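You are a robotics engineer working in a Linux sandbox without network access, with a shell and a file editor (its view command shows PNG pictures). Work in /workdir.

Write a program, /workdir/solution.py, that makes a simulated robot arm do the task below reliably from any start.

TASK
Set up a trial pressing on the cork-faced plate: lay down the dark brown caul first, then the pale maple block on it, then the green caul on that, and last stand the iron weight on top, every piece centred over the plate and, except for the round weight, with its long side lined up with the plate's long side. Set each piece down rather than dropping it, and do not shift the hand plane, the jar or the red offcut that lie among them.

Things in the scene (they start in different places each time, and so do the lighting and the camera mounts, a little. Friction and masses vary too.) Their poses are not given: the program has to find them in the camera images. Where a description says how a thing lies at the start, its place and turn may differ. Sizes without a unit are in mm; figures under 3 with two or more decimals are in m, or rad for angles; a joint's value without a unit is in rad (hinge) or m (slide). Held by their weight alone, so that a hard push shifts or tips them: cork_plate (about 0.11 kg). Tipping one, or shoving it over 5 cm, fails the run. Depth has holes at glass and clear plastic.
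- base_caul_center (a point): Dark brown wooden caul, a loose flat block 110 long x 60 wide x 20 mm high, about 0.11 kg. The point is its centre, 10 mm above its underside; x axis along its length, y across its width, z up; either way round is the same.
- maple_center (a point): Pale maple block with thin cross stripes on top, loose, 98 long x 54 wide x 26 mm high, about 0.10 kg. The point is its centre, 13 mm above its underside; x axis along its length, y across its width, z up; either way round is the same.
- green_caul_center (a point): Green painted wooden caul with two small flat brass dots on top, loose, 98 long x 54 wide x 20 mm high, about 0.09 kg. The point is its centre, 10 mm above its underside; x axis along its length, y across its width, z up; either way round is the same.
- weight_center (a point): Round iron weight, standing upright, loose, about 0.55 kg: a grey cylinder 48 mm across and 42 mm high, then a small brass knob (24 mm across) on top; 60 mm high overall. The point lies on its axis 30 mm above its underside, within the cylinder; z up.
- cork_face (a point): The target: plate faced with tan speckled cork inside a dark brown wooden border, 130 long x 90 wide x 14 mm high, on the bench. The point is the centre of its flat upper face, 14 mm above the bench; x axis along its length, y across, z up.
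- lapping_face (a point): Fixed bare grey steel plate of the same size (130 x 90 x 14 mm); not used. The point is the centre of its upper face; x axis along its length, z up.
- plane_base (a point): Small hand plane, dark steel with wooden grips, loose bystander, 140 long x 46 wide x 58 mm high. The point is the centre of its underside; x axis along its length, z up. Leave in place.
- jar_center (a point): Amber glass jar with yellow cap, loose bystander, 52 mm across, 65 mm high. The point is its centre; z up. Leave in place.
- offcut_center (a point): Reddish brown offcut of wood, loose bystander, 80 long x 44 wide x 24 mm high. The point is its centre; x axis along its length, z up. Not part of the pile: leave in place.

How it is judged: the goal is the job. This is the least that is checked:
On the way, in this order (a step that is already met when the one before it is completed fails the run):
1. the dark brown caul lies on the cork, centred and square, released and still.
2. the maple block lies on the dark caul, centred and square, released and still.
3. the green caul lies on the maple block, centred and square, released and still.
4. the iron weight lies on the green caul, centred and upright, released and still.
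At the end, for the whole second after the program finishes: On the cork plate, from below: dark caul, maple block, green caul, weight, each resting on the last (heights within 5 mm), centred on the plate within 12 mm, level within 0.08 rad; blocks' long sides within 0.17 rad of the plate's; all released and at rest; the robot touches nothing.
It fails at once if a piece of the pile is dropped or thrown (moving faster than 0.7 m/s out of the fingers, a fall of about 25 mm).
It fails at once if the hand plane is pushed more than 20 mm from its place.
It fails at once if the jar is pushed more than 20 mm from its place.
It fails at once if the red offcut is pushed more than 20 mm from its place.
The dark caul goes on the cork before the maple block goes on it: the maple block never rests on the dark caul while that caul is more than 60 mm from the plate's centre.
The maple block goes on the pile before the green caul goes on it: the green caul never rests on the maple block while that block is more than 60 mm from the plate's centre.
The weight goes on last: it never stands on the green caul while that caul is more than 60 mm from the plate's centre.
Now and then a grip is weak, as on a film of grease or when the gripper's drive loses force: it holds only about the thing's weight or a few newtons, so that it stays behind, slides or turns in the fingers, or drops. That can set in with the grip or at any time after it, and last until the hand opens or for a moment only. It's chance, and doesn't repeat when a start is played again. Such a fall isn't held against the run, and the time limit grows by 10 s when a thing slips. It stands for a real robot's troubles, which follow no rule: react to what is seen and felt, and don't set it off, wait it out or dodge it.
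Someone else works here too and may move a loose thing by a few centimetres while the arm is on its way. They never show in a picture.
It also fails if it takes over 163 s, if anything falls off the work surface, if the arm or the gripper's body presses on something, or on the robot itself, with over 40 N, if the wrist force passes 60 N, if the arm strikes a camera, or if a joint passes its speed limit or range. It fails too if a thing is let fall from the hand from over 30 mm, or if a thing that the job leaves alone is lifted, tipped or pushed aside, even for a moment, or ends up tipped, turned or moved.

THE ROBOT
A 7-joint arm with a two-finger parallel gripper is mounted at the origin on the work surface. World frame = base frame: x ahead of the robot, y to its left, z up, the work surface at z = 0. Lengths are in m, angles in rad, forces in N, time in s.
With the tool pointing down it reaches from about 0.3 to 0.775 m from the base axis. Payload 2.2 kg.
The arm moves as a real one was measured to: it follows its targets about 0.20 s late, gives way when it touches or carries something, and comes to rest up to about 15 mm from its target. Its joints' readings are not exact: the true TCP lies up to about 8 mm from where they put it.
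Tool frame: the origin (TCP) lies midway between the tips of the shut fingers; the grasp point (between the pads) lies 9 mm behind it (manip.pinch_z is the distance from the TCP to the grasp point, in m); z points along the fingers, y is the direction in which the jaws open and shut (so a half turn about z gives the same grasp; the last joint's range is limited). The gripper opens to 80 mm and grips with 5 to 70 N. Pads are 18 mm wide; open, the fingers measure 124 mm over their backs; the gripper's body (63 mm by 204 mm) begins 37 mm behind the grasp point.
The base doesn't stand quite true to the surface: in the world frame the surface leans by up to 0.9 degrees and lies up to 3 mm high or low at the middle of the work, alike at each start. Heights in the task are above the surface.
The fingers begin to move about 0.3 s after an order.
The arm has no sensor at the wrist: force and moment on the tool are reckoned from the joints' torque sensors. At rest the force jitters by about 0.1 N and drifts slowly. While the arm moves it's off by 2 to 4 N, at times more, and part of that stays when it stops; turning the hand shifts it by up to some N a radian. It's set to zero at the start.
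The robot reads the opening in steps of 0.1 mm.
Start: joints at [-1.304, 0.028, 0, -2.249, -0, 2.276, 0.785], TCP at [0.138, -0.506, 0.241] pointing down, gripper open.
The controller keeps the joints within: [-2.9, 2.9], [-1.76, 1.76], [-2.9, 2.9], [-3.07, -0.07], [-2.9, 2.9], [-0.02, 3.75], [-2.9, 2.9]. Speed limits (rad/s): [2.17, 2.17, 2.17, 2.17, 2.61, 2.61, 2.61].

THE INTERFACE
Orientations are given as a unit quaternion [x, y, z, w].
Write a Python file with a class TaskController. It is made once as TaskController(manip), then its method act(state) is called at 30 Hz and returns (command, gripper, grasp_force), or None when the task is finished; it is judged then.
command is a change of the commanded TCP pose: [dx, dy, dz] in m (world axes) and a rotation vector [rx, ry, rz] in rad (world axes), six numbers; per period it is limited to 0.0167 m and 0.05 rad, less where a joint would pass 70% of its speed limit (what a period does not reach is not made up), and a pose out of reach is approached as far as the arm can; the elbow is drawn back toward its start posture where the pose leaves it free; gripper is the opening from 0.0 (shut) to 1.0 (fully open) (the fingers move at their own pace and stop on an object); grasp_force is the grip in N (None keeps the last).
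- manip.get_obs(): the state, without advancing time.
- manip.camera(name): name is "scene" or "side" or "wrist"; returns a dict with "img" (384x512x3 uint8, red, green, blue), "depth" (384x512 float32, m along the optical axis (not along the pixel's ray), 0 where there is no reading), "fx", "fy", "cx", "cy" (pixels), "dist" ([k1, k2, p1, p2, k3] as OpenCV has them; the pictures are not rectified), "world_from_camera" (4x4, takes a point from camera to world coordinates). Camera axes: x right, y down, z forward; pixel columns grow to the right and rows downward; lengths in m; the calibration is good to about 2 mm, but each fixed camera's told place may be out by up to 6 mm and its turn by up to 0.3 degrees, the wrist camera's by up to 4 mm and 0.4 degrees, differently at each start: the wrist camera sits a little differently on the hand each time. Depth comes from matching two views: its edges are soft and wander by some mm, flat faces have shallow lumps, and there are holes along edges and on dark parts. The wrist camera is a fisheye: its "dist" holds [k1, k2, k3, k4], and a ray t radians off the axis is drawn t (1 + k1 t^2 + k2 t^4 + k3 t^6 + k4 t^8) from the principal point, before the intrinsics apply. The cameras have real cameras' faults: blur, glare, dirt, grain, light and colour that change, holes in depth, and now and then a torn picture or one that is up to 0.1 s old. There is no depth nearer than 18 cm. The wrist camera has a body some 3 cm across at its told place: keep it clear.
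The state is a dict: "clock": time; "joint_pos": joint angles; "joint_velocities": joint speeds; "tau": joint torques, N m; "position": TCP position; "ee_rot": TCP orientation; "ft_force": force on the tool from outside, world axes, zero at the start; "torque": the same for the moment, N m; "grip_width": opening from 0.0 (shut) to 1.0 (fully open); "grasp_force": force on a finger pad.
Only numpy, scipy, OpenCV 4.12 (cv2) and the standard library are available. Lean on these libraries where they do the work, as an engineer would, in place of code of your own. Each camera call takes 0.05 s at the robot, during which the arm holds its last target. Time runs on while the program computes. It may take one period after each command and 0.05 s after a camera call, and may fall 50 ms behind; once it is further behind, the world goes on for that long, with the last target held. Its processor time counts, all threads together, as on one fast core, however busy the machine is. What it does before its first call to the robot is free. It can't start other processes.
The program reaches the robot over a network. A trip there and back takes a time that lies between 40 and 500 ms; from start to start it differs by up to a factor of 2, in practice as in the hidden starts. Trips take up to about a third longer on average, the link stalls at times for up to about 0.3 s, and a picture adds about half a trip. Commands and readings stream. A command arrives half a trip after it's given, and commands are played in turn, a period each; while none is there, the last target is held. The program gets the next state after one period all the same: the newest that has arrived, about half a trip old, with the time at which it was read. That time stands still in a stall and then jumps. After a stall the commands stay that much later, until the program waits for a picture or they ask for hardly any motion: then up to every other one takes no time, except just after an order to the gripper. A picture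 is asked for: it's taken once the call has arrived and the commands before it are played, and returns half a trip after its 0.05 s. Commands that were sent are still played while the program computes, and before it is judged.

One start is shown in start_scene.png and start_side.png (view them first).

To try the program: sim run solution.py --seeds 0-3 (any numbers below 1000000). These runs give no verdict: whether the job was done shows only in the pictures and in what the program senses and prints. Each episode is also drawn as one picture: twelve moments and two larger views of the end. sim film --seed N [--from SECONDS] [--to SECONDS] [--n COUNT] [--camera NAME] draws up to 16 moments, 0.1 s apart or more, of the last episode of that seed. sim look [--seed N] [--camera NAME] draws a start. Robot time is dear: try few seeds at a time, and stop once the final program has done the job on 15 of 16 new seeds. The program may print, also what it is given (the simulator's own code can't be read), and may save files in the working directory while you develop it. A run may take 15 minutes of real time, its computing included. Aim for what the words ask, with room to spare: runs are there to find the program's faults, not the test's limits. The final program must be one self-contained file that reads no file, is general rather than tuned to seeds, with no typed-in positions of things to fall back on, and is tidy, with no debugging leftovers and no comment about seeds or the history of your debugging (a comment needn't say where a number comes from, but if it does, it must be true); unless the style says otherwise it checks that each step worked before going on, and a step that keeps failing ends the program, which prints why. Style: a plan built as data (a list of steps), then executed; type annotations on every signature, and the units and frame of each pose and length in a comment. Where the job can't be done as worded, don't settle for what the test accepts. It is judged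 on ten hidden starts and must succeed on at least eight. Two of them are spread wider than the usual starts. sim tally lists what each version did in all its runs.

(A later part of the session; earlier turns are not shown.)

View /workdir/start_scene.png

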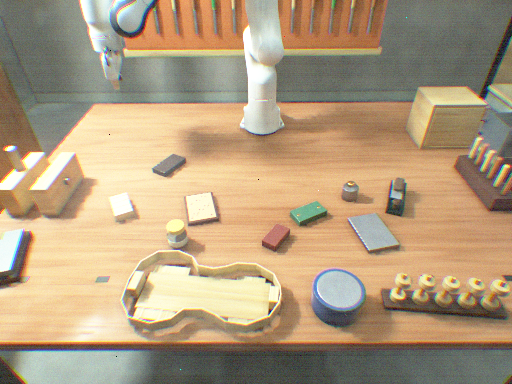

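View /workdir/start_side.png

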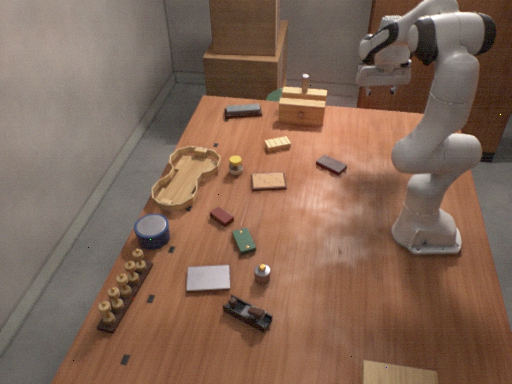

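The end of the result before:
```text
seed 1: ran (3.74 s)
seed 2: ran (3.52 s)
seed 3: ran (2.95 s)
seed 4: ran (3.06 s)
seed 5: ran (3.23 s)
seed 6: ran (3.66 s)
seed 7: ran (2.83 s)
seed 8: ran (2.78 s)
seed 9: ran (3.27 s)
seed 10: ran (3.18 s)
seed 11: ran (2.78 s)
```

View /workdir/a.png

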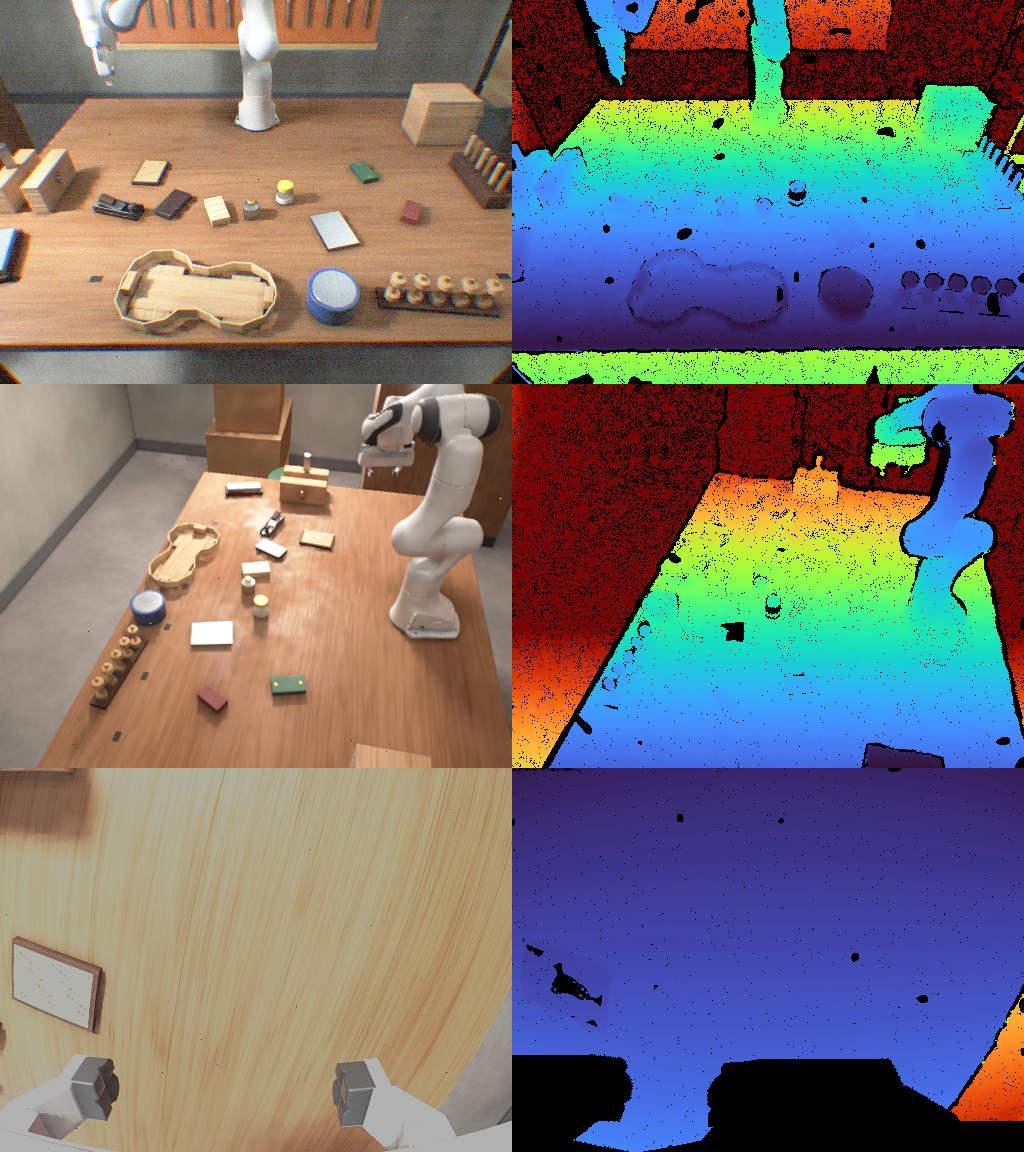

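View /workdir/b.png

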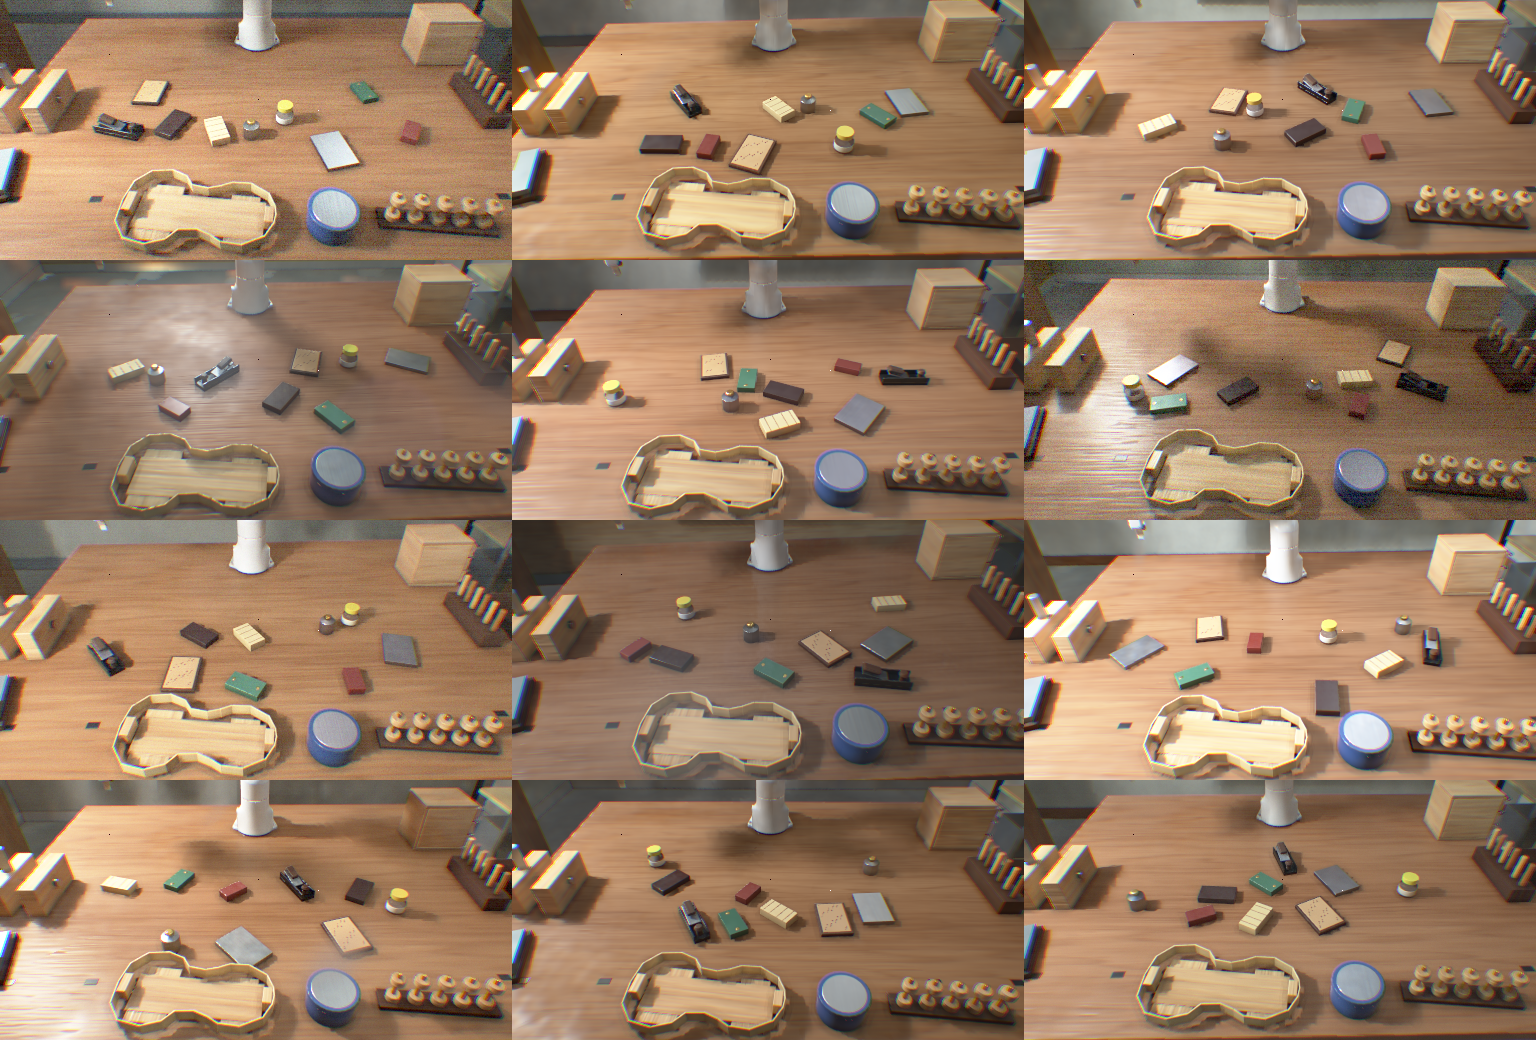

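```bash
cd /workdir; cat > v2.py <<'E'
import pickle,cv2,numpy as np
def cloud(f):
    u,v=np.meshgrid(np.arange(512),np.arange(384))
    x=(u-f['cx'])/f['fx'];y=(v-f['cy'])/f['fy']
    if len(f['dist'])==4:
        p=cv2.fisheye.undistortPoints(np.stack([u,v],-1).reshape(-1,1,2).astype(float),np.array([[f['fx'],0,f['cx']],[0,f['fy'],f['cy']],[0,0,1]]),f['dist']).reshape(384,512,2);x,y=p[...,0],p[...,1]
    P=np.stack([x,y,np.ones_like(x)],-1)*f['depth'][...,None]
    T=f['world_from_camera'];return P@T[:3,:3].T+T[:3,3]
if __name__=='__main__':
  rows=[]
  for k in (0,3,5):
    d=pickle.load(open(f'data/cap{k}.pkl','rb'));r=[]
    for c in('scene','side','wrist'):
        f=d[c][0];P=cloud(f)
        m=(f['depth']>0)&(abs(P[...,2])<.02)&(P[...,0]>.2)&(P[...,0]<.75)&(abs(P[...,1])<.5)
        for i in range(4):
            A=np.c_[P[m][:,:2],np.ones(m.sum())];w=np.linalg.lstsq(A,P[m][:,2],rcond=None)[0]
            h=P[...,2]-P[...,0]*w[0]-P[...,1]*w[1]-w[2]; m&=abs(h)<2.5*h[m].std()
        print(k,c,w,h[m].std())
        dv=cv2.applyColorMap(np.clip((h+.01)/.06*255,0,255).astype(np.uint8),cv2.COLORMAP_TURBO);dv[f['depth']==0]=0
        r.append(dv)
    rows.append(np.hstack(r))
  cv2.imwrite('a.png',np.vstack(rows))
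  from scipy.spatial.transform import Rotation as R
  for k in range(4):
    d=pickle.load(open(f'data/cap{k}.pkl','rb'));st=d['st'];T=np.eye(4);T[:3,:3]=R.from_quat(st['ee_rot']).as_matrix();T[:3,3]=st['position']
    print((np.linalg.inv(T)@d['wrist'][0]['world_from_camera']).round(4))
E
python3 v2.py
```

View /workdir/a.png

```text
0 scene [0.00271384 0.00655033 0.00520888] 0.0024059498814317255
0 side [ 0.00299987  0.0034351  -0.00490425] 0.0040733311610114285
0 wrist [ 0.01031174 -0.01525748 -0.00941667] 0.0007703260798904938
3 scene [ 0.0083849   0.00499032 -0.01090759] 0.002405518869805926
3 side [ 0.00640451  0.00328269 -0.01057556] 0.004147686557665505
3 wrist [ 0.00574882 -0.01550405 -0.01101304] 0.0007342587766328657
5 scene [ 0.00538568  0.00051697 -0.00528676] 0.0023982491808836846
5 side [ 0.00790603  0.00484561 -0.00989636] 0.004297696004172948
5 wrist [ 0.00329338 -0.0184137  -0.0136371 ] 0.0007492129832574921
[[ 5.000e-04 -9.353e-01 -3.540e-01  7.710e-02]
 [ 1.000e+00  1.000e-04  1.100e-03  1.390e-02]
 [-9.000e-04 -3.540e-01  9.353e-01 -9.300e-02]
 [ 0.000e+00  0.000e+00  0.000e+00  1.000e+00]]
[[ 5.000e-04 -9.353e-01 -3.540e-01  7.710e-02]
 [ 1.000e+00  1.000e-04  1.100e-03  1.400e-02]
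 [-9.000e-04 -3.540e-01  9.353e-01 -9.300e-02]
 [ 0.000e+00  0.000e+00  0.000e+00  1.000e+00]]
[[ 5.000e-04 -9.353e-01 -3.540e-01  7.710e-02]
 [ 1.000e+00  1.000e-04  1.100e-03  1.390e-02]
 [-9.000e-04 -3.540e-01  9.353e-01 -9.300e-02]
 [ 0.000e+00  0.000e+00  0.000e+00  1.000e+00]]
[[ 5.000e-04 -9.353e-01 -3.540e-01  7.710e-02]
 [ 1.000e+00  1.000e-04  1.100e-03  1.390e-02]
 [-9.000e-04 -3.540e-01  9.353e-01 -9.300e-02]
 [ 0.000e+00  0.000e+00  0.000e+00  1.000e+00]]
```

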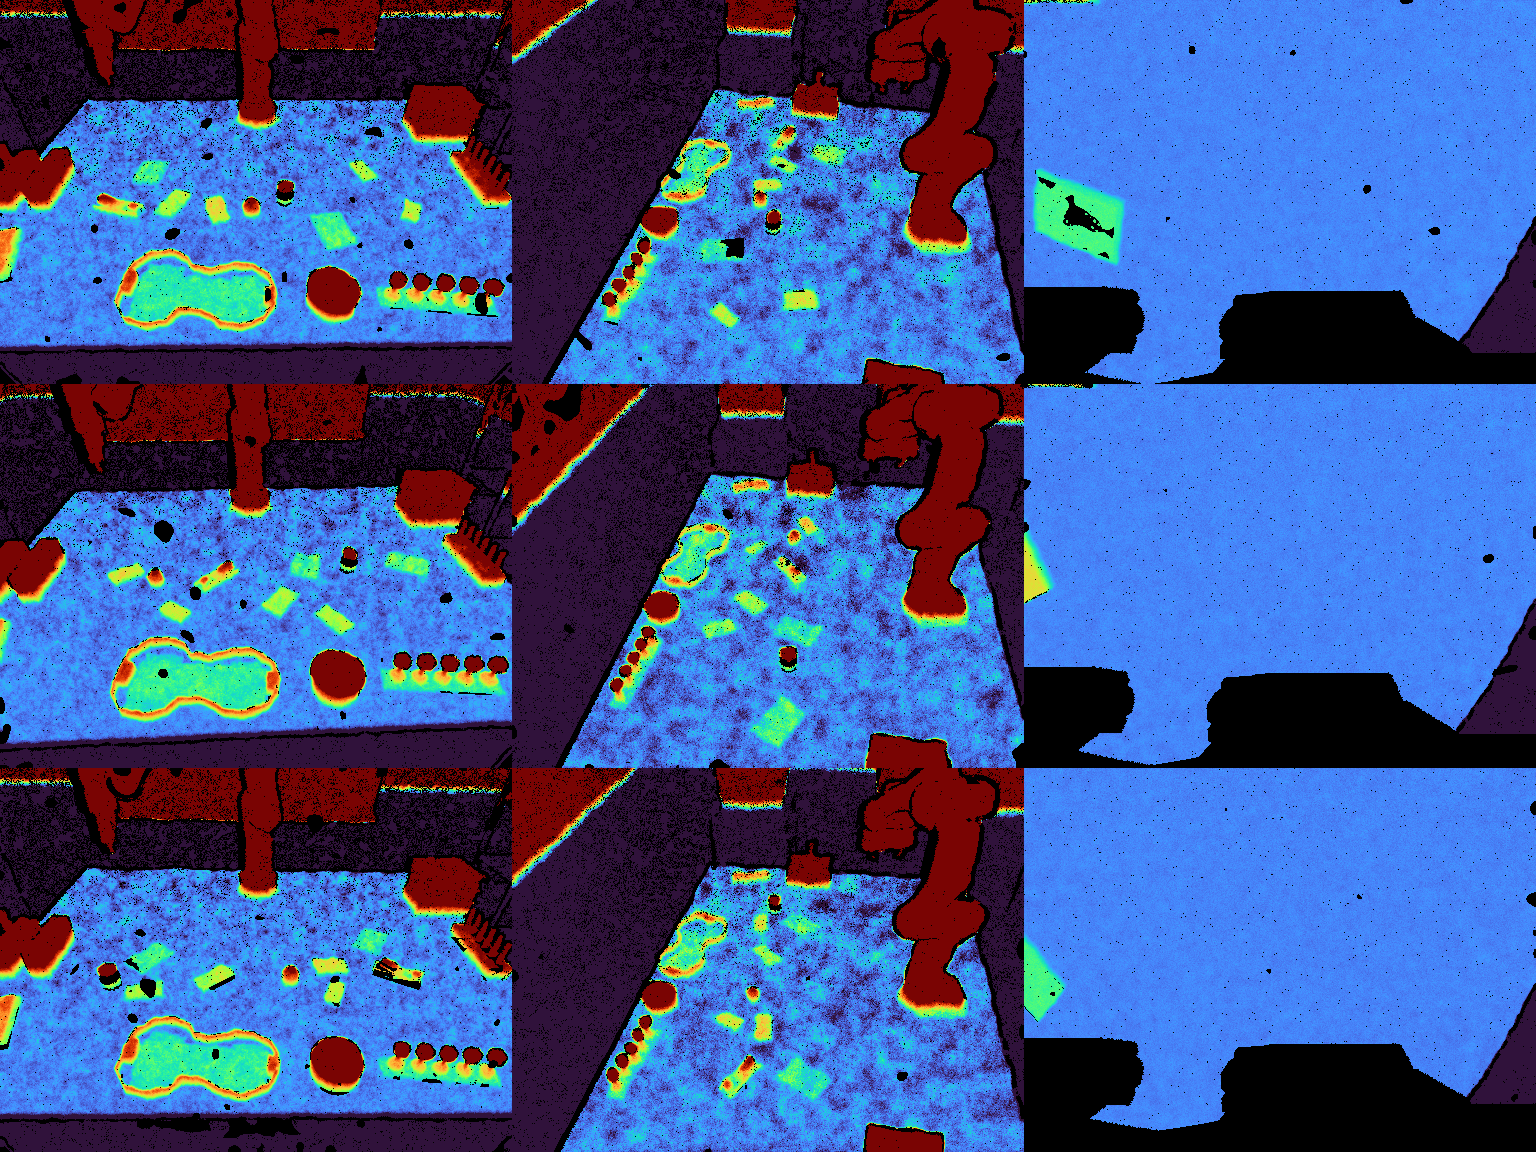

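```bash
cd /workdir; cat > ex.py <<'E'
import numpy as np, pickle, os
from scipy.spatial.transform import Rotation as R
def down(yaw,pitch=0): return R.from_euler('z',yaw)*R.from_euler('y',-pitch)*R.from_euler('x',np.pi)
class TaskController:
    def __init__(s, manip):
        s.m=manip; s.g=None; s.log=[]; s.fr=[]; s.grip=1.
    def act(s, st):
        s.st=st
        if s.g is None:
            s.p=st['position'].copy(); s.r=R.from_quat(st['ee_rot']); s.g=s.run()
        c=next(s.g,None)
        s.log.append((st,s.p.copy(),s.r.as_quat()))
        if c is None:
            pickle.dump((s.log,s.fr),open(f"data/ex{len([f for f in os.listdir('data') if f[:2]=='ex'])}.pkl",'wb')); return None
        return c,s.grip,30
    def mv(s,p,r,v=.3):
        p=np.array(p);d=p-s.p;w=(r*s.r.inv()).as_rotvec()
        n=int(30*max(np.linalg.norm(d)/v*1.5,np.linalg.norm(w)/1.*1.5,.3));u=np.linspace(0,1,n+1);u=3*u*u-2*u**3
        for k in np.diff(u):
            s.p=s.p+d*k;s.r=R.from_rotvec(w*k)*s.r
            yield np.r_[d*k,w*k]
    def wait(s,t):
        for _ in range(int(t*30)): yield np.zeros(6)
    def snap(s,c='wrist'):
        f=s.m.camera(c);f['st']=s.m.get_obs();f['name']=c;s.fr.append(f)
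    def run(s):
        s.snap('scene');s.snap('side')
        for y in(-.28,0,.28):
            yield from s.mv([.5,y,.33],down(0,.17),.4); yield from s.wait(.6); s.snap()
        if len([f for f in os.listdir('data') if f[:2]=='ex'])>1: return
        yield from s.mv([.5,.1,.15],down(.5)); yield from s.wait(1.5); s.snap()
        for d in ([.005,0,0],[.002,0,0],[-.005,0,0],[0,.005,0],[0,-.003,0],[0,0,.005]):
            yield from s.mv(s.p+d,s.r); yield from s.wait(.8)
        s.grip=0.;yield from s.mv(s.p+[0,0,-.05],s.r,.03); yield from s.wait(1); s.snap()
E
sim run ex.py --seeds 0-5; cat > v3.py <<'E'
import pickle,cv2,numpy as np
from scipy.spatial.transform import Rotation as R
log,fr=pickle.load(open('data/ex0.pkl','rb'))
for st,p,q in log[::5]:
    print('%.2f'%st['clock'],(p*1e3).round(1),((st['position']-p)*1e3).round(1),((R.from_quat(st['ee_rot'])*R.from_quat(q).inv()).as_rotvec()*1e3).round(0),st['ft_force'].round(1),round(st['grip_width'],2))
cv2.imwrite('a.png',np.vstack([np.hstack([f['img'][...,::-1] for f in pickle.load(open(f'data/ex{k}.pkl','rb'))[1][2:5]]) for k in (0,1,3,5)]))
E
python3 v3.py; python3 -c "import matplotlib"
```

View /workdir/a.png

```text
seed 0: ran (21.18 s)
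  peaks (forces smoothed over 0.04 s; joint_speed as a share of its limit): {'wrist_N': 1.9, 'joint_speed': 0.38}
seed 1: ran (21.93 s)
  peaks (forces smoothed over 0.04 s; joint_speed as a share of its limit): {'wrist_N': 1.9, 'joint_speed': 0.38}
seed 2: ran (21.77 s)
  peaks (forces smoothed over 0.04 s; joint_speed as a share of its limit): {'wrist_N': 1.9, 'joint_speed': 0.38}
seed 3: ran (21.38 s)
  peaks (forces smoothed over 0.04 s; joint_speed as a share of its limit): {'wrist_N': 1.9, 'joint_speed': 0.37}; upsets: ['base_caul was moved 25 mm at 7.6 s']
seed 4: ran (8.31 s)
  peaks (forces smoothed over 0.04 s; joint_speed as a share of its limit): {'wrist_N': 2.9, 'joint_speed': 0.37}
seed 5: ran (8.27 s)
  peaks (forces smoothed over 0.04 s; joint_speed as a share of its limit): {'wrist_N': 2.02, 'joint_speed': 0.37}
seed 0 drawn, picture: /workdir/pics/film_18_0.png
seed 1 drawn, picture: /workdir/pics/film_18_1.png
seed 2 drawn, picture: /workdir/pics/film_18_2.png
seed 3 drawn, picture: /workdir/pics/film_18_3.png
seed 4 drawn, picture: /workdir/pics/film_18_4.png
seed 5 drawn, picture: /workdir/pics/film_18_5.png
6 run
0.00 [ 138.7 -506.1  240.5] [-0.3 -0.2 -0.1] [ 0.  0. -1.] [0. 0. 0.] 1.0
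0.60 [ 148.9 -499.8  243. ] [-10.5  -6.5  -2.6] [  3.   4. -38.] [ 0.  -0.1 -0. ] 1.0
0.76 [ 171.4 -485.6  248.6] [-32.7 -20.6  -8.2] [  10.   13. -118.] [-0.5 -0.3  0.1] 1.0
0.93 [ 203.8 -465.4  256.6] [-57.1 -38.5 -16.2] [  20.   26. -212.] [-1.7 -1.3 -0.4] 1.0
1.09 [ 243.2 -440.7  266.4] [-75.1 -54.2 -24.5] [  29.   42. -283.] [-1.6 -2.2  1.4] 1.0
1.26 [ 287.2 -413.2  277.3] [-85.4 -63.9 -28.5] [  32.   53. -331.] [-0.2 -0.1  1. ] 1.0
1.43 [ 333.  -384.5  288.6] [-90.1 -67.9 -29.2] [  32.   55. -359.] [ 1.1 -1.2 -1.6] 1.0
1.59 [ 378.  -356.4  299.8] [-90.6 -67.3 -28.3] [  29.   52. -367.] [-0.5 -0.7  0.2] 1.0
1.76 [ 419.6 -330.3  310.1] [-87.9 -61.3 -27.8] [  25.   49. -354.] [-0.6 -0.8 -1.9] 1.0
1.93 [ 455.1 -308.1  318.9] [-81.6 -51.4 -26.6] [  18.   45. -321.] [ 0.1  1.2 -0. ] 1.0
2.09 [ 481.9 -291.4  325.5] [-69.6 -39.7 -20.4] [   4.   32. -268.] [-1.  -0.1 -0.9] 1.0
2.26 [ 497.3 -281.7  329.3] [-51.4 -25.5 -12.7] [  -9.   18. -194.] [-2.2  1.8  1. ] 1.0
2.42 [ 500. -280.  330.] [-27.3  -9.7  -6.4] [ -16.    6. -103.] [-0.5  1.3  0.8] 1.0
2.59 [ 500. -280.  330.] [-9.8  0.1 -3.2] [-18.  -1. -41.] [-0.7  2.1 -1.1] 1.0
2.76 [ 500. -280.  330.] [-3.1  2.6 -3.1] [-17.  -3. -20.] [0.1 1.5 0.3] 1.0
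2.92 [ 500. -280.  330.] [-2.8  1.  -3.5] [-16.  -2. -16.] [-0.1  1.6 -0.2] 1.0
3.35 [ 500.  -267.2  330. ] [ -2.8 -12.1  -3.3] [-15.  -2. -14.] [0.4 1.1 0. ] 1.0
3.52 [ 500.  -222.9  330. ] [ -2.7 -56.2  -3.3] [-15.  -2. -14.] [0.5 0.8 0.1] 1.0
3.68 [ 500.  -160.3  330. ] [   0.4 -112.1   -3.6] [-14.  -1.  -1.] [ 0.  -1.7  0.7] 1.0
3.85 [500.  -93.4 330. ] [   8.1 -145.9   -6.2] [-3.  5. 13.] [-0.5 -0.4  2. ] 1.0
4.02 [500.  -36.4 330. ] [  14.1 -139.    -6.2] [ 7. 15. 23.] [ 0.4 -0.8 -0.8] 1.0
4.18 [500.   -3.3 330. ] [ 14.  -98.2  -3.5] [ 6. 21. 29.] [-2.   0.7  1.8] 1.0
4.35 [500.  -0. 330.] [  8.8 -39.4  -1.5] [-0. 23. 30.] [1.6 2.6 0.5] 1.0
4.52 [500.  -0. 330.] [ 3.8 -2.9 -1. ] [-3. 20. 27.] [0.4 4.4 1.7] 1.0
4.68 [500.  -0. 330.] [ 1.8  4.2 -1.4] [-2. 19. 22.] [0.9 2.5 2.2] 1.0
4.85 [500.  -0. 330.] [ 1.1  0.2 -1.6] [ 3. 18. 14.] [1.7 2.8 1.5] 1.0
5.27 [500.   19.5 330. ] [  0.5 -18.6  -0.9] [13. 16. 12.] [1.6 2.1 1.4] 1.0
5.42 [500.   68.6 330. ] [  0.4 -67.1  -0.9] [14. 16. 11.] [1.3 1.7 1.7] 1.0
5.60 [500.  133.2 330. ] [   0.2 -117.2   -1. ] [16. 17.  9.] [ 0.2 -0.1  1. ] 1.0
5.78 [500.  199.3 330. ] [  -2.4 -137.8   -1.9] [13. 16. 10.] [ 0.1 -1.3  1.8] 1.0
5.93 [500.  252.6 330. ] [  -7.3 -130.    -1.8] [ 5. 12. 14.] [-1.8  0.6  0.2] 1.0
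6.10 [500.  279.1 330. ] [-11.3 -89.8  -0.2] [-2. -0. 17.] [-0.5  2.7 -0.6] 1.0
6.27 [500. 280. 330.] [-12.3 -35.9   0.3] [  1. -12.  19.] [ 0.6  0.4 -0.6] 1.0
6.43 [500. 280. 330.] [-10.5  -5.   -1.4] [  7. -11.  19.] [-0.4  1.8 -0.2] 1.0
6.60 [500. 280. 330.] [-6.2  0.3 -3.5] [12. -5. 15.] [-2.2  0.7 -0.5] 1.0
6.78 [500.  279.6 329.6] [-2.9 -1.8 -3.5] [13. -3.  8.] [-1.   1.2 -0.8] 1.0
7.18 [500. 268. 318.] [-3.3 10.9  8.7] [ 16. -13. -22.] [-1.2  1.1 -0.3] 1.0
7.35 [500.  243.5 293.5] [-3.  34.7 33. ] [ 22. -34. -91.] [-1.6  2.  -0.2] 1.0
7.52 [500.  211.1 261.1] [-1.4 59.5 59.4] [  22.  -53. -170.] [-1.1  3.1  0.5] 1.0
7.68 [500.  175.8 225.8] [-0.  70.9 74. ] [   6.  -61. -212.] [-1.2  1.7  0.2] 1.0
7.85 [500.  142.5 192.5] [ 1.2 71.9 75.2] [  -3.  -63. -220.] [-1.3  2.7  0.1] 1.0
8.02 [500.  116.1 166.1] [ 0.6 63.1 65.8] [  -6.  -53. -198.] [0.5 1.2 0.9] 1.0
8.18 [500.  101.4 151.4] [-0.5 43.  46.7] [ -10.  -34. -147.] [-1.5  2.   0.2] 1.0
8.35 [500. 100. 150.] [-1.4 16.6 20.6] [-14.  -9. -76.] [-1.2  1.9 -0.4] 1.0
8.52 [500. 100. 150.] [-1.5  0.7  3.2] [-14.   8. -31.] [ 0.1  0.8 -0.6] 1.0
8.68 [500. 100. 150.] [-1.4 -2.2 -1.6] [-14.  12. -15.] [-0.6  1.3 -0.3] 1.0
8.85 [500. 100. 150.] [-1.2 -1.9 -1.5] [-14.  11. -10.] [-0.5  0.8 -0.1] 1.0
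9.02 [500. 100. 150.] [-1.2 -1.7 -1.5] [-14.  11.  -9.] [-0.3  0.8 -0.3] 1.0
9.18 [500. 100. 150.] [-1.2 -1.6 -1.6] [-14.  11.  -8.] [-0.4  0.7 -0.3] 1.0
9.35 [500. 100. 150.] [-1.2 -1.7 -1.7] [-14.  11.  -8.] [-0.3  0.8 -0.3] 1.0
9.52 [500. 100. 150.] [-1.2 -1.7 -1.7] [-14.  11.  -8.] [-0.4  0.7 -0.2] 1.0
9.68 [500. 100. 150.] [-1.2 -1.7 -1.7] [-14.  11.  -8.] [-0.4  0.7 -0.2] 1.0
10.12 [501.3 100.  150. ] [-2.5 -1.6 -1.8] [-15.  11.  -8.] [-0.4  0.6 -0.4] 1.0
10.28 [504.8 100.  150. ] [-6.1 -1.6 -1.8] [-15.  11.  -8.] [-0.4  0.6 -0.4] 1.0
10.44 [505. 100. 150.] [-6.  -1.9 -1.8] [-15.  11.  -8.] [-0.3  0.6 -0.5] 1.0
10.61 [505. 100. 150.] [-5.5 -2.5 -1.6] [-15.  10.  -8.] [-0.8  0.4 -0.7] 1.0
10.78 [505. 100. 150.] [-5.1 -2.6 -1.3] [-15.   9.  -9.] [-0.4  0.8 -0.7] 1.0
10.94 [505. 100. 150.] [-5.1 -2.5 -1.3] [-15.   9.  -8.] [-0.5  0.5 -0.9] 1.0
11.12 [505. 100. 150.] [-5.1 -2.5 -1.3] [-15.   9.  -8.] [-0.4  0.5 -0.8] 1.0
11.28 [506.2 100.  150. ] [-6.3 -2.5 -1.3] [-15.   9.  -8.] [-0.5  0.5 -0.7] 1.0
11.44 [507. 100. 150.] [-7.1 -2.5 -1.3] [-15.   9.  -8.] [-0.5  0.3 -0.8] 1.0
11.61 [507. 100. 150.] [-6.5 -2.5 -0.9] [-14.   8.  -8.] [-0.7  0.6 -1.1] 1.0
11.78 [507. 100. 150.] [-5.7 -2.6 -0.3] [-14.   6.  -8.] [-0.3  0.3 -1. ] 1.0
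11.94 [507. 100. 150.] [-5.6 -2.6 -0.2] [-14.   6.  -8.] [-0.2  0.3 -0.9] 1.0
12.11 [507. 100. 150.] [-5.6 -2.6 -0.2] [-14.   6.  -8.] [-0.2  0.3 -1. ] 1.0
12.28 [506.4 100.  150. ] [-4.9 -2.6 -0.2] [-14.   6.  -8.] [-0.2  0.3 -0.9] 1.0
12.44 [502.6 100.  150. ] [-1.2 -2.6 -0.2] [-14.   6.  -8.] [-0.1  0.3 -1. ] 1.0
12.62 [502. 100. 150.] [-0.6 -2.5 -0.2] [-14.   6.  -8.] [-0.2  0.2 -0.9] 1.0
12.78 [502. 100. 150.] [-0.7 -1.9 -0.2] [-14.   6.  -8.] [-0.1  0.2 -0.8] 1.0
12.94 [502. 100. 150.] [-0.8 -1.5 -0.2] [-14.   6.  -8.] [-0.3 -0.3 -0.6] 1.0
13.11 [502. 100. 150.] [-0.8 -1.6 -0.2] [-14.   6.  -8.] [-0.2 -0.3 -0.6] 1.0
13.28 [502. 100. 150.] [-0.8 -1.6 -0.2] [-14.   6.  -8.] [-0.4 -0.3 -0.6] 1.0
13.44 [502.  102.1 150. ] [-0.8 -3.7 -0.2] [-14.   6.  -8.] [-0.4 -0.3 -0.6] 1.0
13.61 [502. 105. 150.] [-0.8 -6.6 -0.2] [-14.   6.  -8.] [-0.4 -0.3 -0.6] 1.0
13.78 [502. 105. 150.] [-1.  -5.3 -0.3] [-13.   6.  -6.] [ 0.2 -0.4 -0.9] 1.0
13.94 [502. 105. 150.] [-1.6 -2.5 -0.3] [-13.   7.  -2.] [ 0.6 -0.5 -1.2] 1.0
14.11 [502. 105. 150.] [-1.8 -1.6 -0.3] [-13.   7.  -1.] [ 0.5 -0.3 -1.3] 1.0
14.28 [502. 105. 150.] [-1.7 -2.  -0.3] [-13.   7.  -1.] [ 0.5 -0.2 -1.6] 1.0
14.43 [502.  104.9 150. ] [-1.7 -2.1 -0.3] [-13.   7.  -2.] [ 0.5  0.  -1.4] 1.0
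14.61 [502.  102.8 150. ] [-1.7  0.1 -0.3] [-13.   7.  -2.] [ 0.6  0.2 -1.3] 1.0
14.78 [502. 102. 150.] [-1.7  0.8 -0.3] [-13.   7.  -2.] [ 0.4  0.5 -1.3] 1.0
14.94 [502. 102. 150.] [-1.4 -0.5 -0.3] [-13.   6.  -5.] [ 0.4  0.7 -1.4] 1.0
15.11 [502. 102. 150.] [-1.2 -1.7 -0.3] [-14.   6.  -7.] [-0.3  1.6 -1.2] 1.0
15.28 [502. 102. 150.] [-1.2 -1.8 -0.3] [-14.   6.  -7.] [-0.5  1.6 -1.1] 1.0
15.44 [502. 102. 150.] [-1.2 -1.8 -0.3] [-14.   6.  -7.] [-0.3  1.7 -1. ] 1.0
15.61 [502.  102.  151.3] [-1.2 -1.7 -1.6] [-14.   6.  -7.] [-0.4  1.7 -0.9] 1.0
15.78 [502.  102.  154.8] [-1.2 -1.7 -5.1] [-14.   6.  -7.] [-0.4  1.7 -1. ] 1.0
15.94 [502. 102. 155.] [-1.2 -1.7 -5.3] [-14.   6.  -7.] [-0.5  1.8 -0.9] 1.0
16.11 [502. 102. 155.] [-1.2 -1.7 -5.3] [-14.   6.  -8.] [-0.5  1.7 -0.8] 1.0
16.27 [502. 102. 155.] [-1.2 -1.7 -5.3] [-14.   6.  -8.] [-0.5  1.7 -0.9] 1.0
16.44 [502. 102. 155.] [-1.2 -1.7 -5.3] [-14.   6.  -8.] [-0.4  1.8 -0.9] 1.0
16.61 [502. 102. 155.] [-1.2 -1.7 -5.3] [-14.   6.  -8.] [-0.4  1.8 -0.9] 1.0
16.77 [502.  102.  154.4] [-1.2 -1.7 -4.7] [-14.   6.  -8.] [-0.4  1.7 -0.9] 1.0
16.95 [502.  102.  152.6] [-1.2 -1.7 -2.9] [-14.   6.  -8.] [-0.4  1.7 -0.9] 1.0
17.11 [502.  102.  149.8] [-1.2 -1.7 -0.1] [-14.   6.  -8.] [-0.4  1.7 -0.9] 0.99
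17.27 [502.  102.  146.2] [-1.2 -1.7  3.5] [-14.   6.  -8.] [-0.4  1.7 -1. ] 0.81
17.44 [502. 102. 142.] [-1.2 -1.7  7.7] [-14.   6.  -8.] [-0.4  1.7 -1. ] 0.61
17.60 [502.  102.  137.4] [-1.4 -1.7 11.3] [-14.   8.  -8.] [-0.2  1.4 -0.4] 0.41
17.77 [502.  102.  132.5] [-1.3 -1.6 12.6] [-14.   8.  -8.] [-0.6  1.5  0.1] 0.19
17.94 [502.  102.  127.5] [-1.1 -1.5 12.8] [-14.   9.  -8.] [-1.   1.4 -0.2] 0.02
18.10 [502.  102.  122.6] [-1.  -1.5 12.8] [-13.   9.  -8.] [-0.7  1.6  0.7] 0.01
18.27 [502. 102. 118.] [-0.9 -1.4 12.2] [-13.  10.  -8.] [-0.1  2.5  1.9] 0.01
18.44 [502.  102.  113.8] [-0.9 -1.3 11.5] [-12.  10.  -8.] [-1.1  2.8  2.1] 0.01
18.61 [502.  102.  110.2] [-0.9 -1.3 10.3] [-12.  10.  -8.] [-1.2  3.1  1.1] 0.01
18.77 [502.  102.  107.4] [-0.9 -1.2  8.8] [-12.  10.  -8.] [-1.2  3.2  0.8] 0.01
18.94 [502.  102.  105.6] [-0.9 -1.2  6.8] [-11.  10.  -8.] [-1.   3.5  1.2] 0.01
18.97 [502. 102. 105.] [-0.9 -1.2  6.9] [-11.  10.  -8.] [-1.1  3.8  1.1] 0.01
19.27 [502. 102. 105.] [-1.  -1.2  2.6] [-11.  11.  -8.] [-1.4  3.7  0.7] 0.01
19.44 [502. 102. 105.] [-0.9 -1.2  2.1] [-11.  10.  -8.] [-1.   3.7  0.7] 0.01
19.61 [502. 102. 105.] [-0.9 -1.2  1.7] [-11.  10.  -8.] [-1.5  3.8  0.7] 0.01
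19.77 [502. 102. 105.] [-0.9 -1.2  1.5] [-11.  10.  -8.] [-1.4  3.8  0.7] 0.01
19.94 [502. 102. 105.] [-0.9 -1.2  1.5] [-11.  10.  -8.] [-1.4  3.8  0.7] 0.01
20.11 [502. 102. 105.] [-0.9 -1.2  1.5] [-11.  10.  -8.] [-1.4  3.8  0.6] 0.01
Traceback (most recent call last):
  File "<string>", line 1, in <module>
    import matplotlib
ModuleNotFoundError: No module named 'matplotlib'
```

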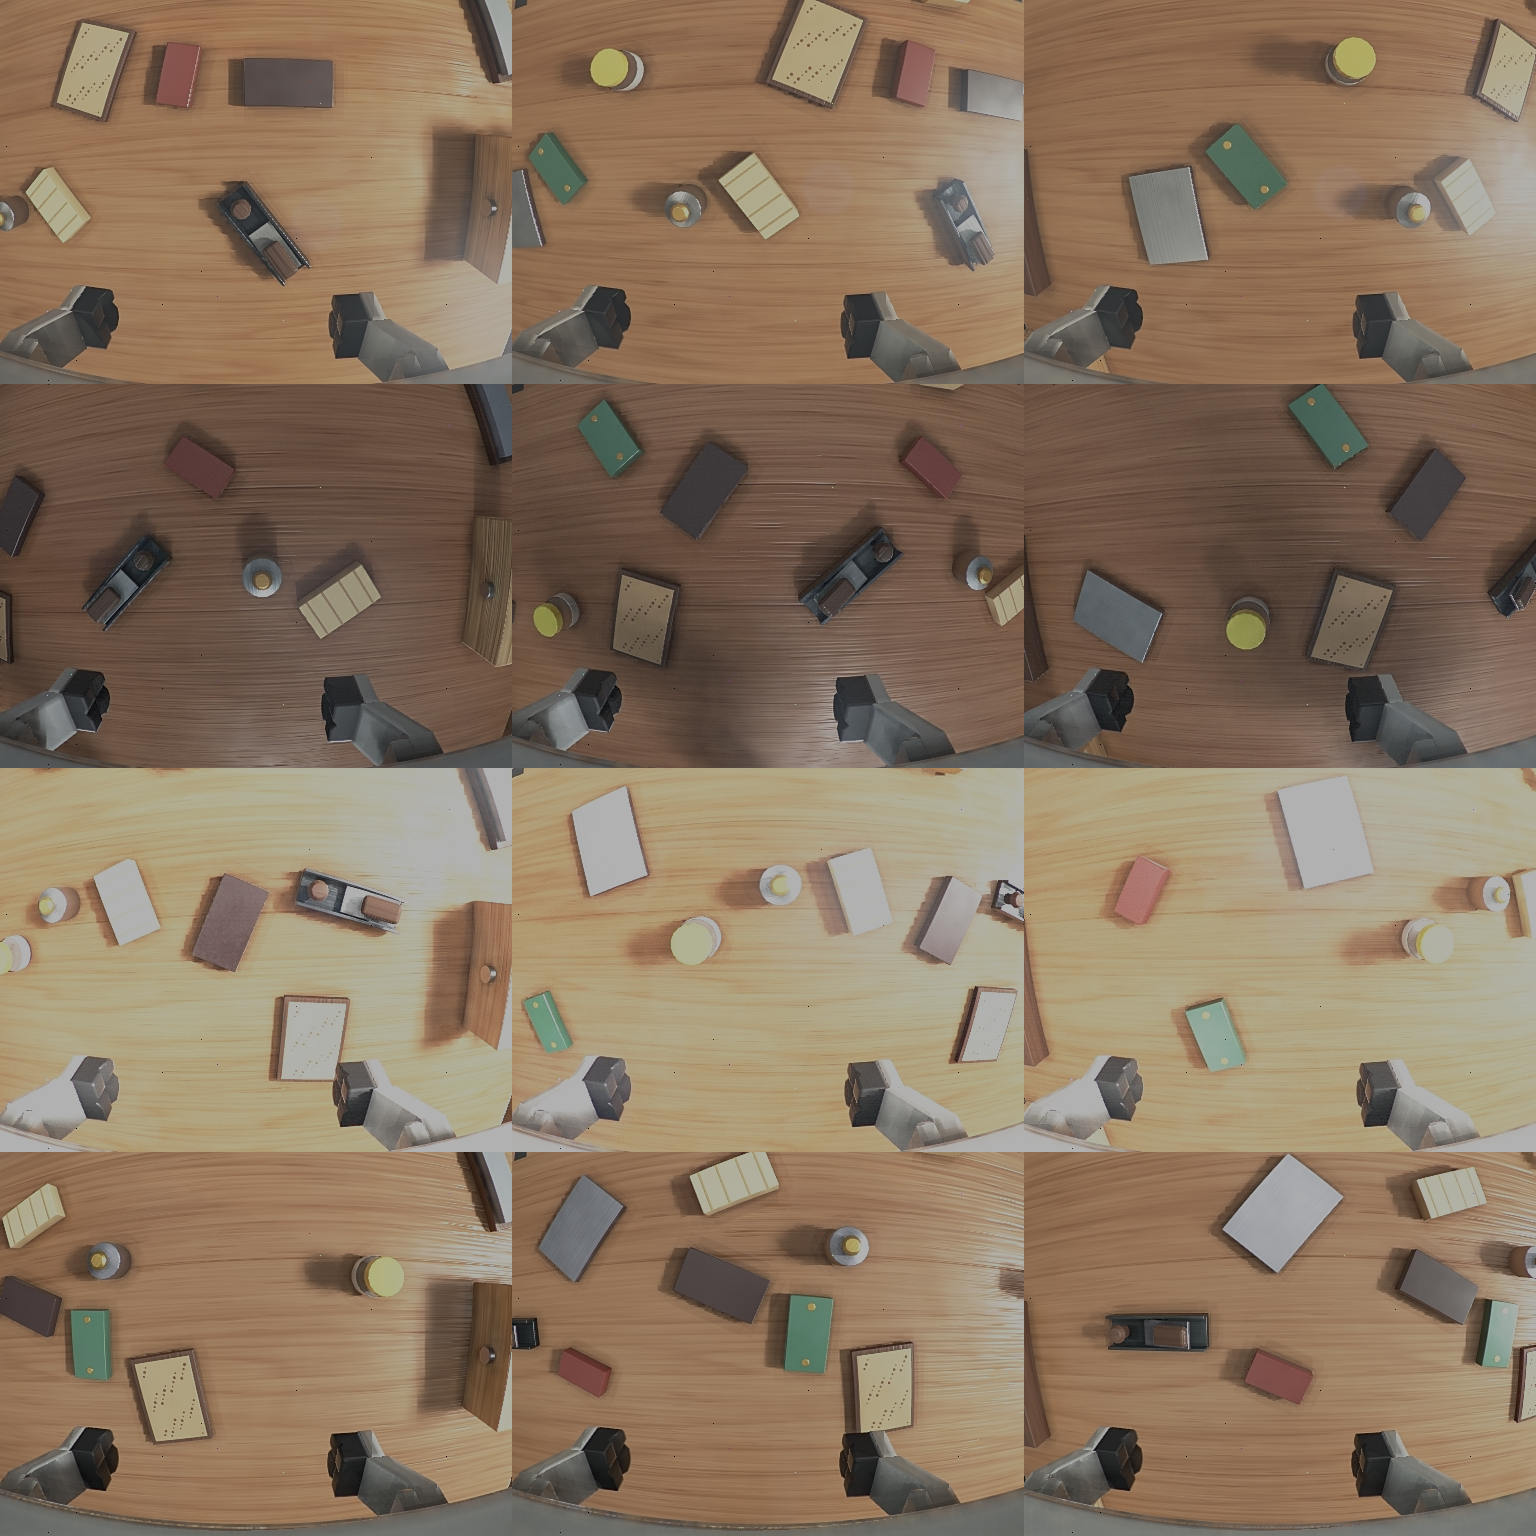

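```bash
cd /workdir; cat > v4.py <<'E'
import pickle,cv2,numpy as np
from v2 import cloud
rows=[]
for k in (0,1,3,5):
    r=[]
    for f in pickle.load(open(f'data/ex{k}.pkl','rb'))[1][2:5]:
        P=cloud(f)
        m=(f['depth']>0)&(abs(P[...,2])<.02)
        for i in range(5):
            A=np.c_[P[m][:,:2],np.ones(m.sum())];w=np.linalg.lstsq(A,P[m][:,2],rcond=None)[0]
            h=P[...,2]-P[...,0]*w[0]-P[...,1]*w[1]-w[2]; m&=abs(h)<2.5*h[m].std()
        print(k,w.round(4),'z at cam',(w@np.r_[f['world_from_camera'][:2,3],1]).round(4),h[m].std().round(5))
        dv=cv2.applyColorMap(np.clip((h+.005)/.05*255,0,255).astype(np.uint8),cv2.COLORMAP_TURBO);dv[f['depth']==0]=0
        r.append(dv)
    rows.append(np.hstack(r))
cv2.imwrite('a.png',np.vstack(rows))
E
python3 v4.py
```

View /workdir/a.png

View /workdir/pics/film_18_0.png

```text
0 [ 0.019 -0.022 -0.016] z at cam 0.001 0.00086
0 [ 0.0259 -0.0138 -0.0129] z at cam 0.0019 0.00087
0 [ 0.0288 -0.0012 -0.0129] z at cam 0.0029 0.00086
1 [ 0.0172 -0.0175 -0.0122] z at cam 0.0025 0.00086
1 [ 0.0242 -0.0093 -0.0103] z at cam 0.0035 0.00087
1 [ 0.0271  0.0033 -0.0115] z at cam 0.0044 0.00086
3 [ 0.0177 -0.0135 -0.0089] z at cam 0.005 0.00086
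3 [ 0.0247 -0.0053 -0.0081] z at cam 0.0059 0.00086
3 [ 0.0274  0.0073 -0.0104] z at cam 0.0068 0.00086
5 [ 0.0169 -0.0179 -0.0146] z at cam 0.0 0.00087
5 [ 0.0239 -0.0095 -0.0127] z at cam 0.0009 0.00087
5 [ 0.0268  0.0029 -0.0139] z at cam 0.0018 0.00086
```

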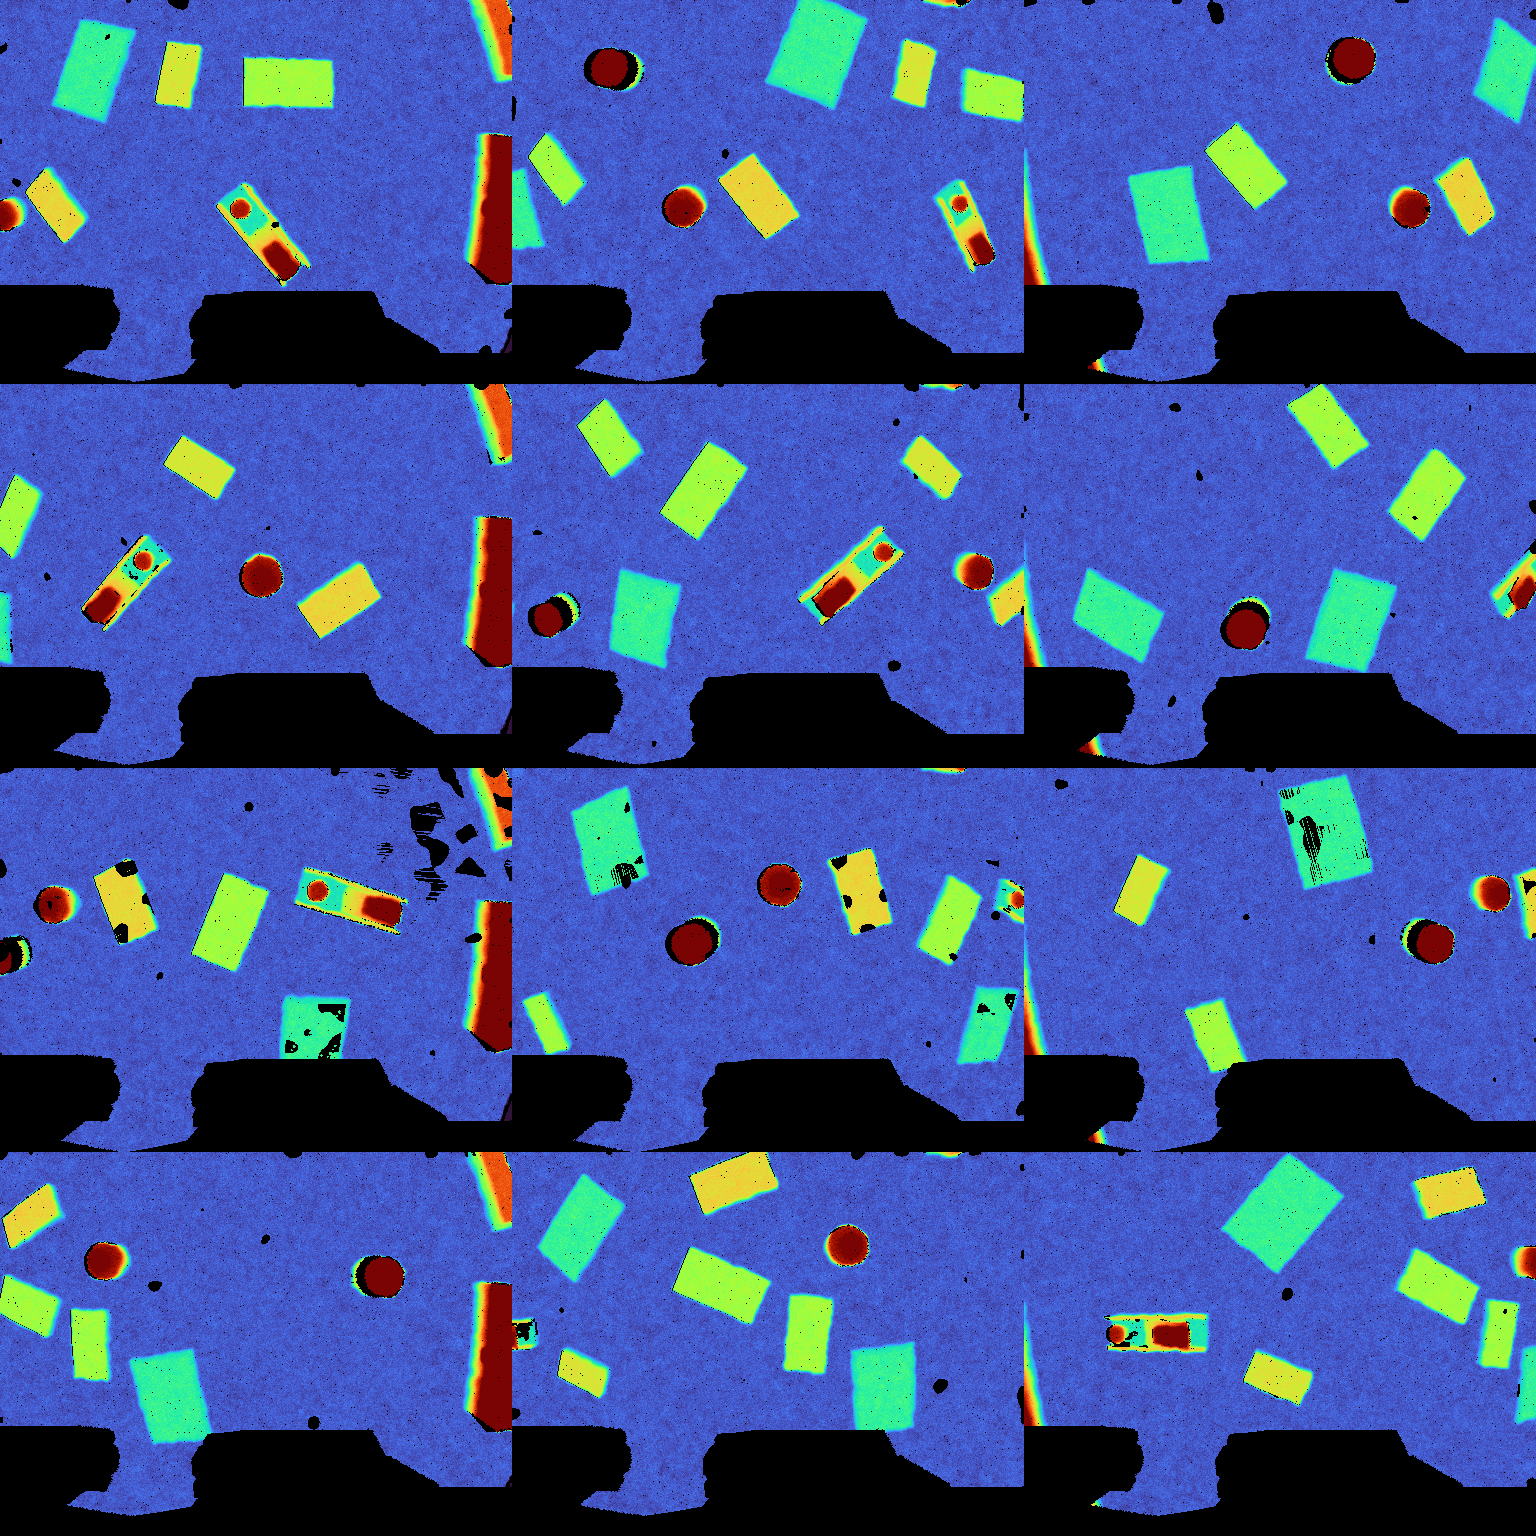

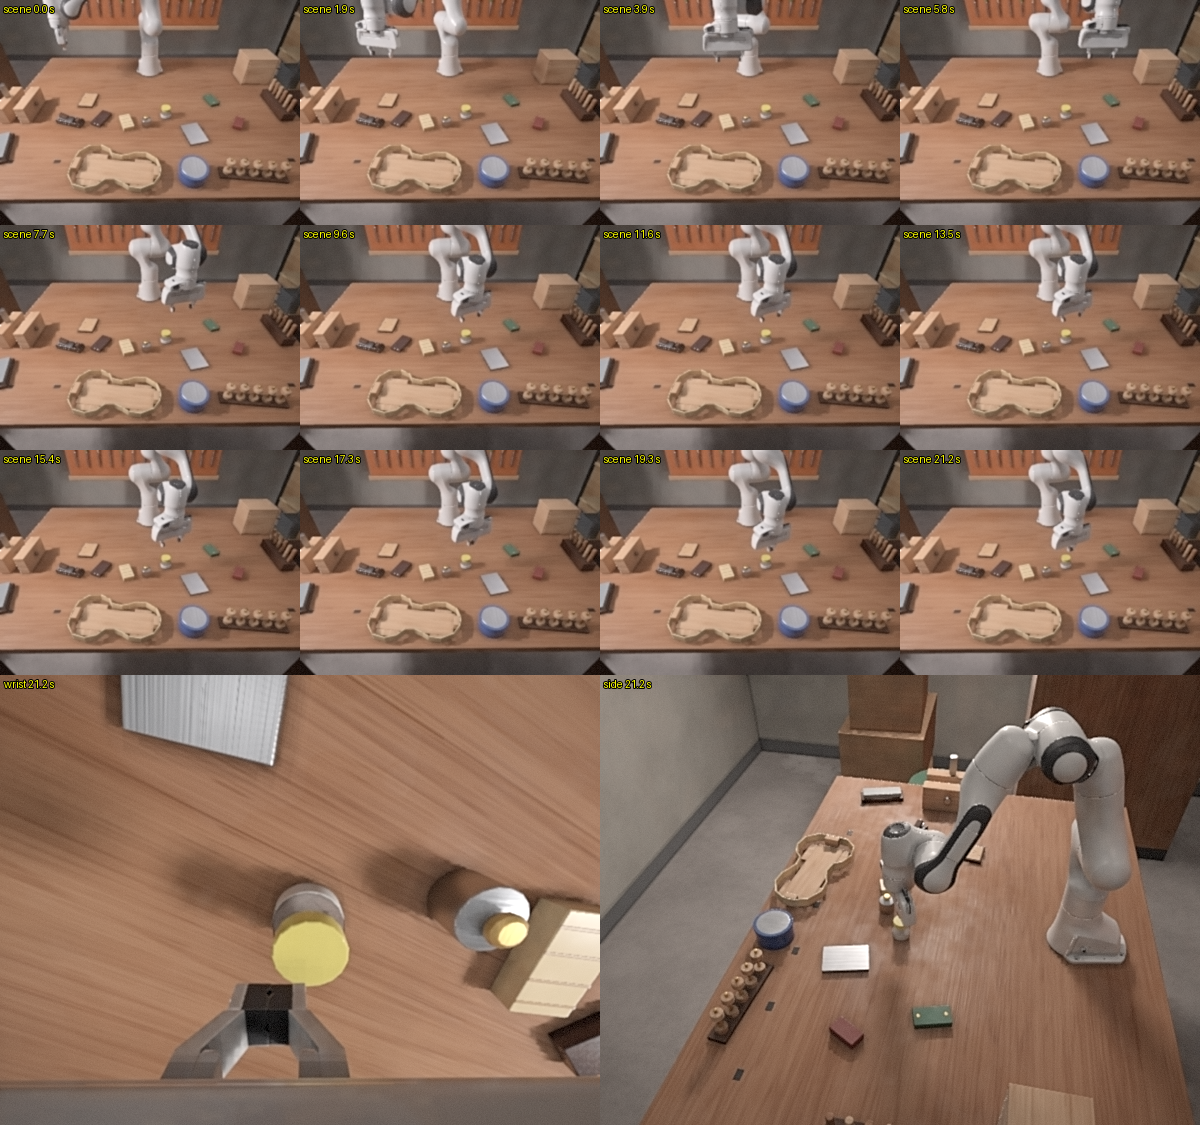

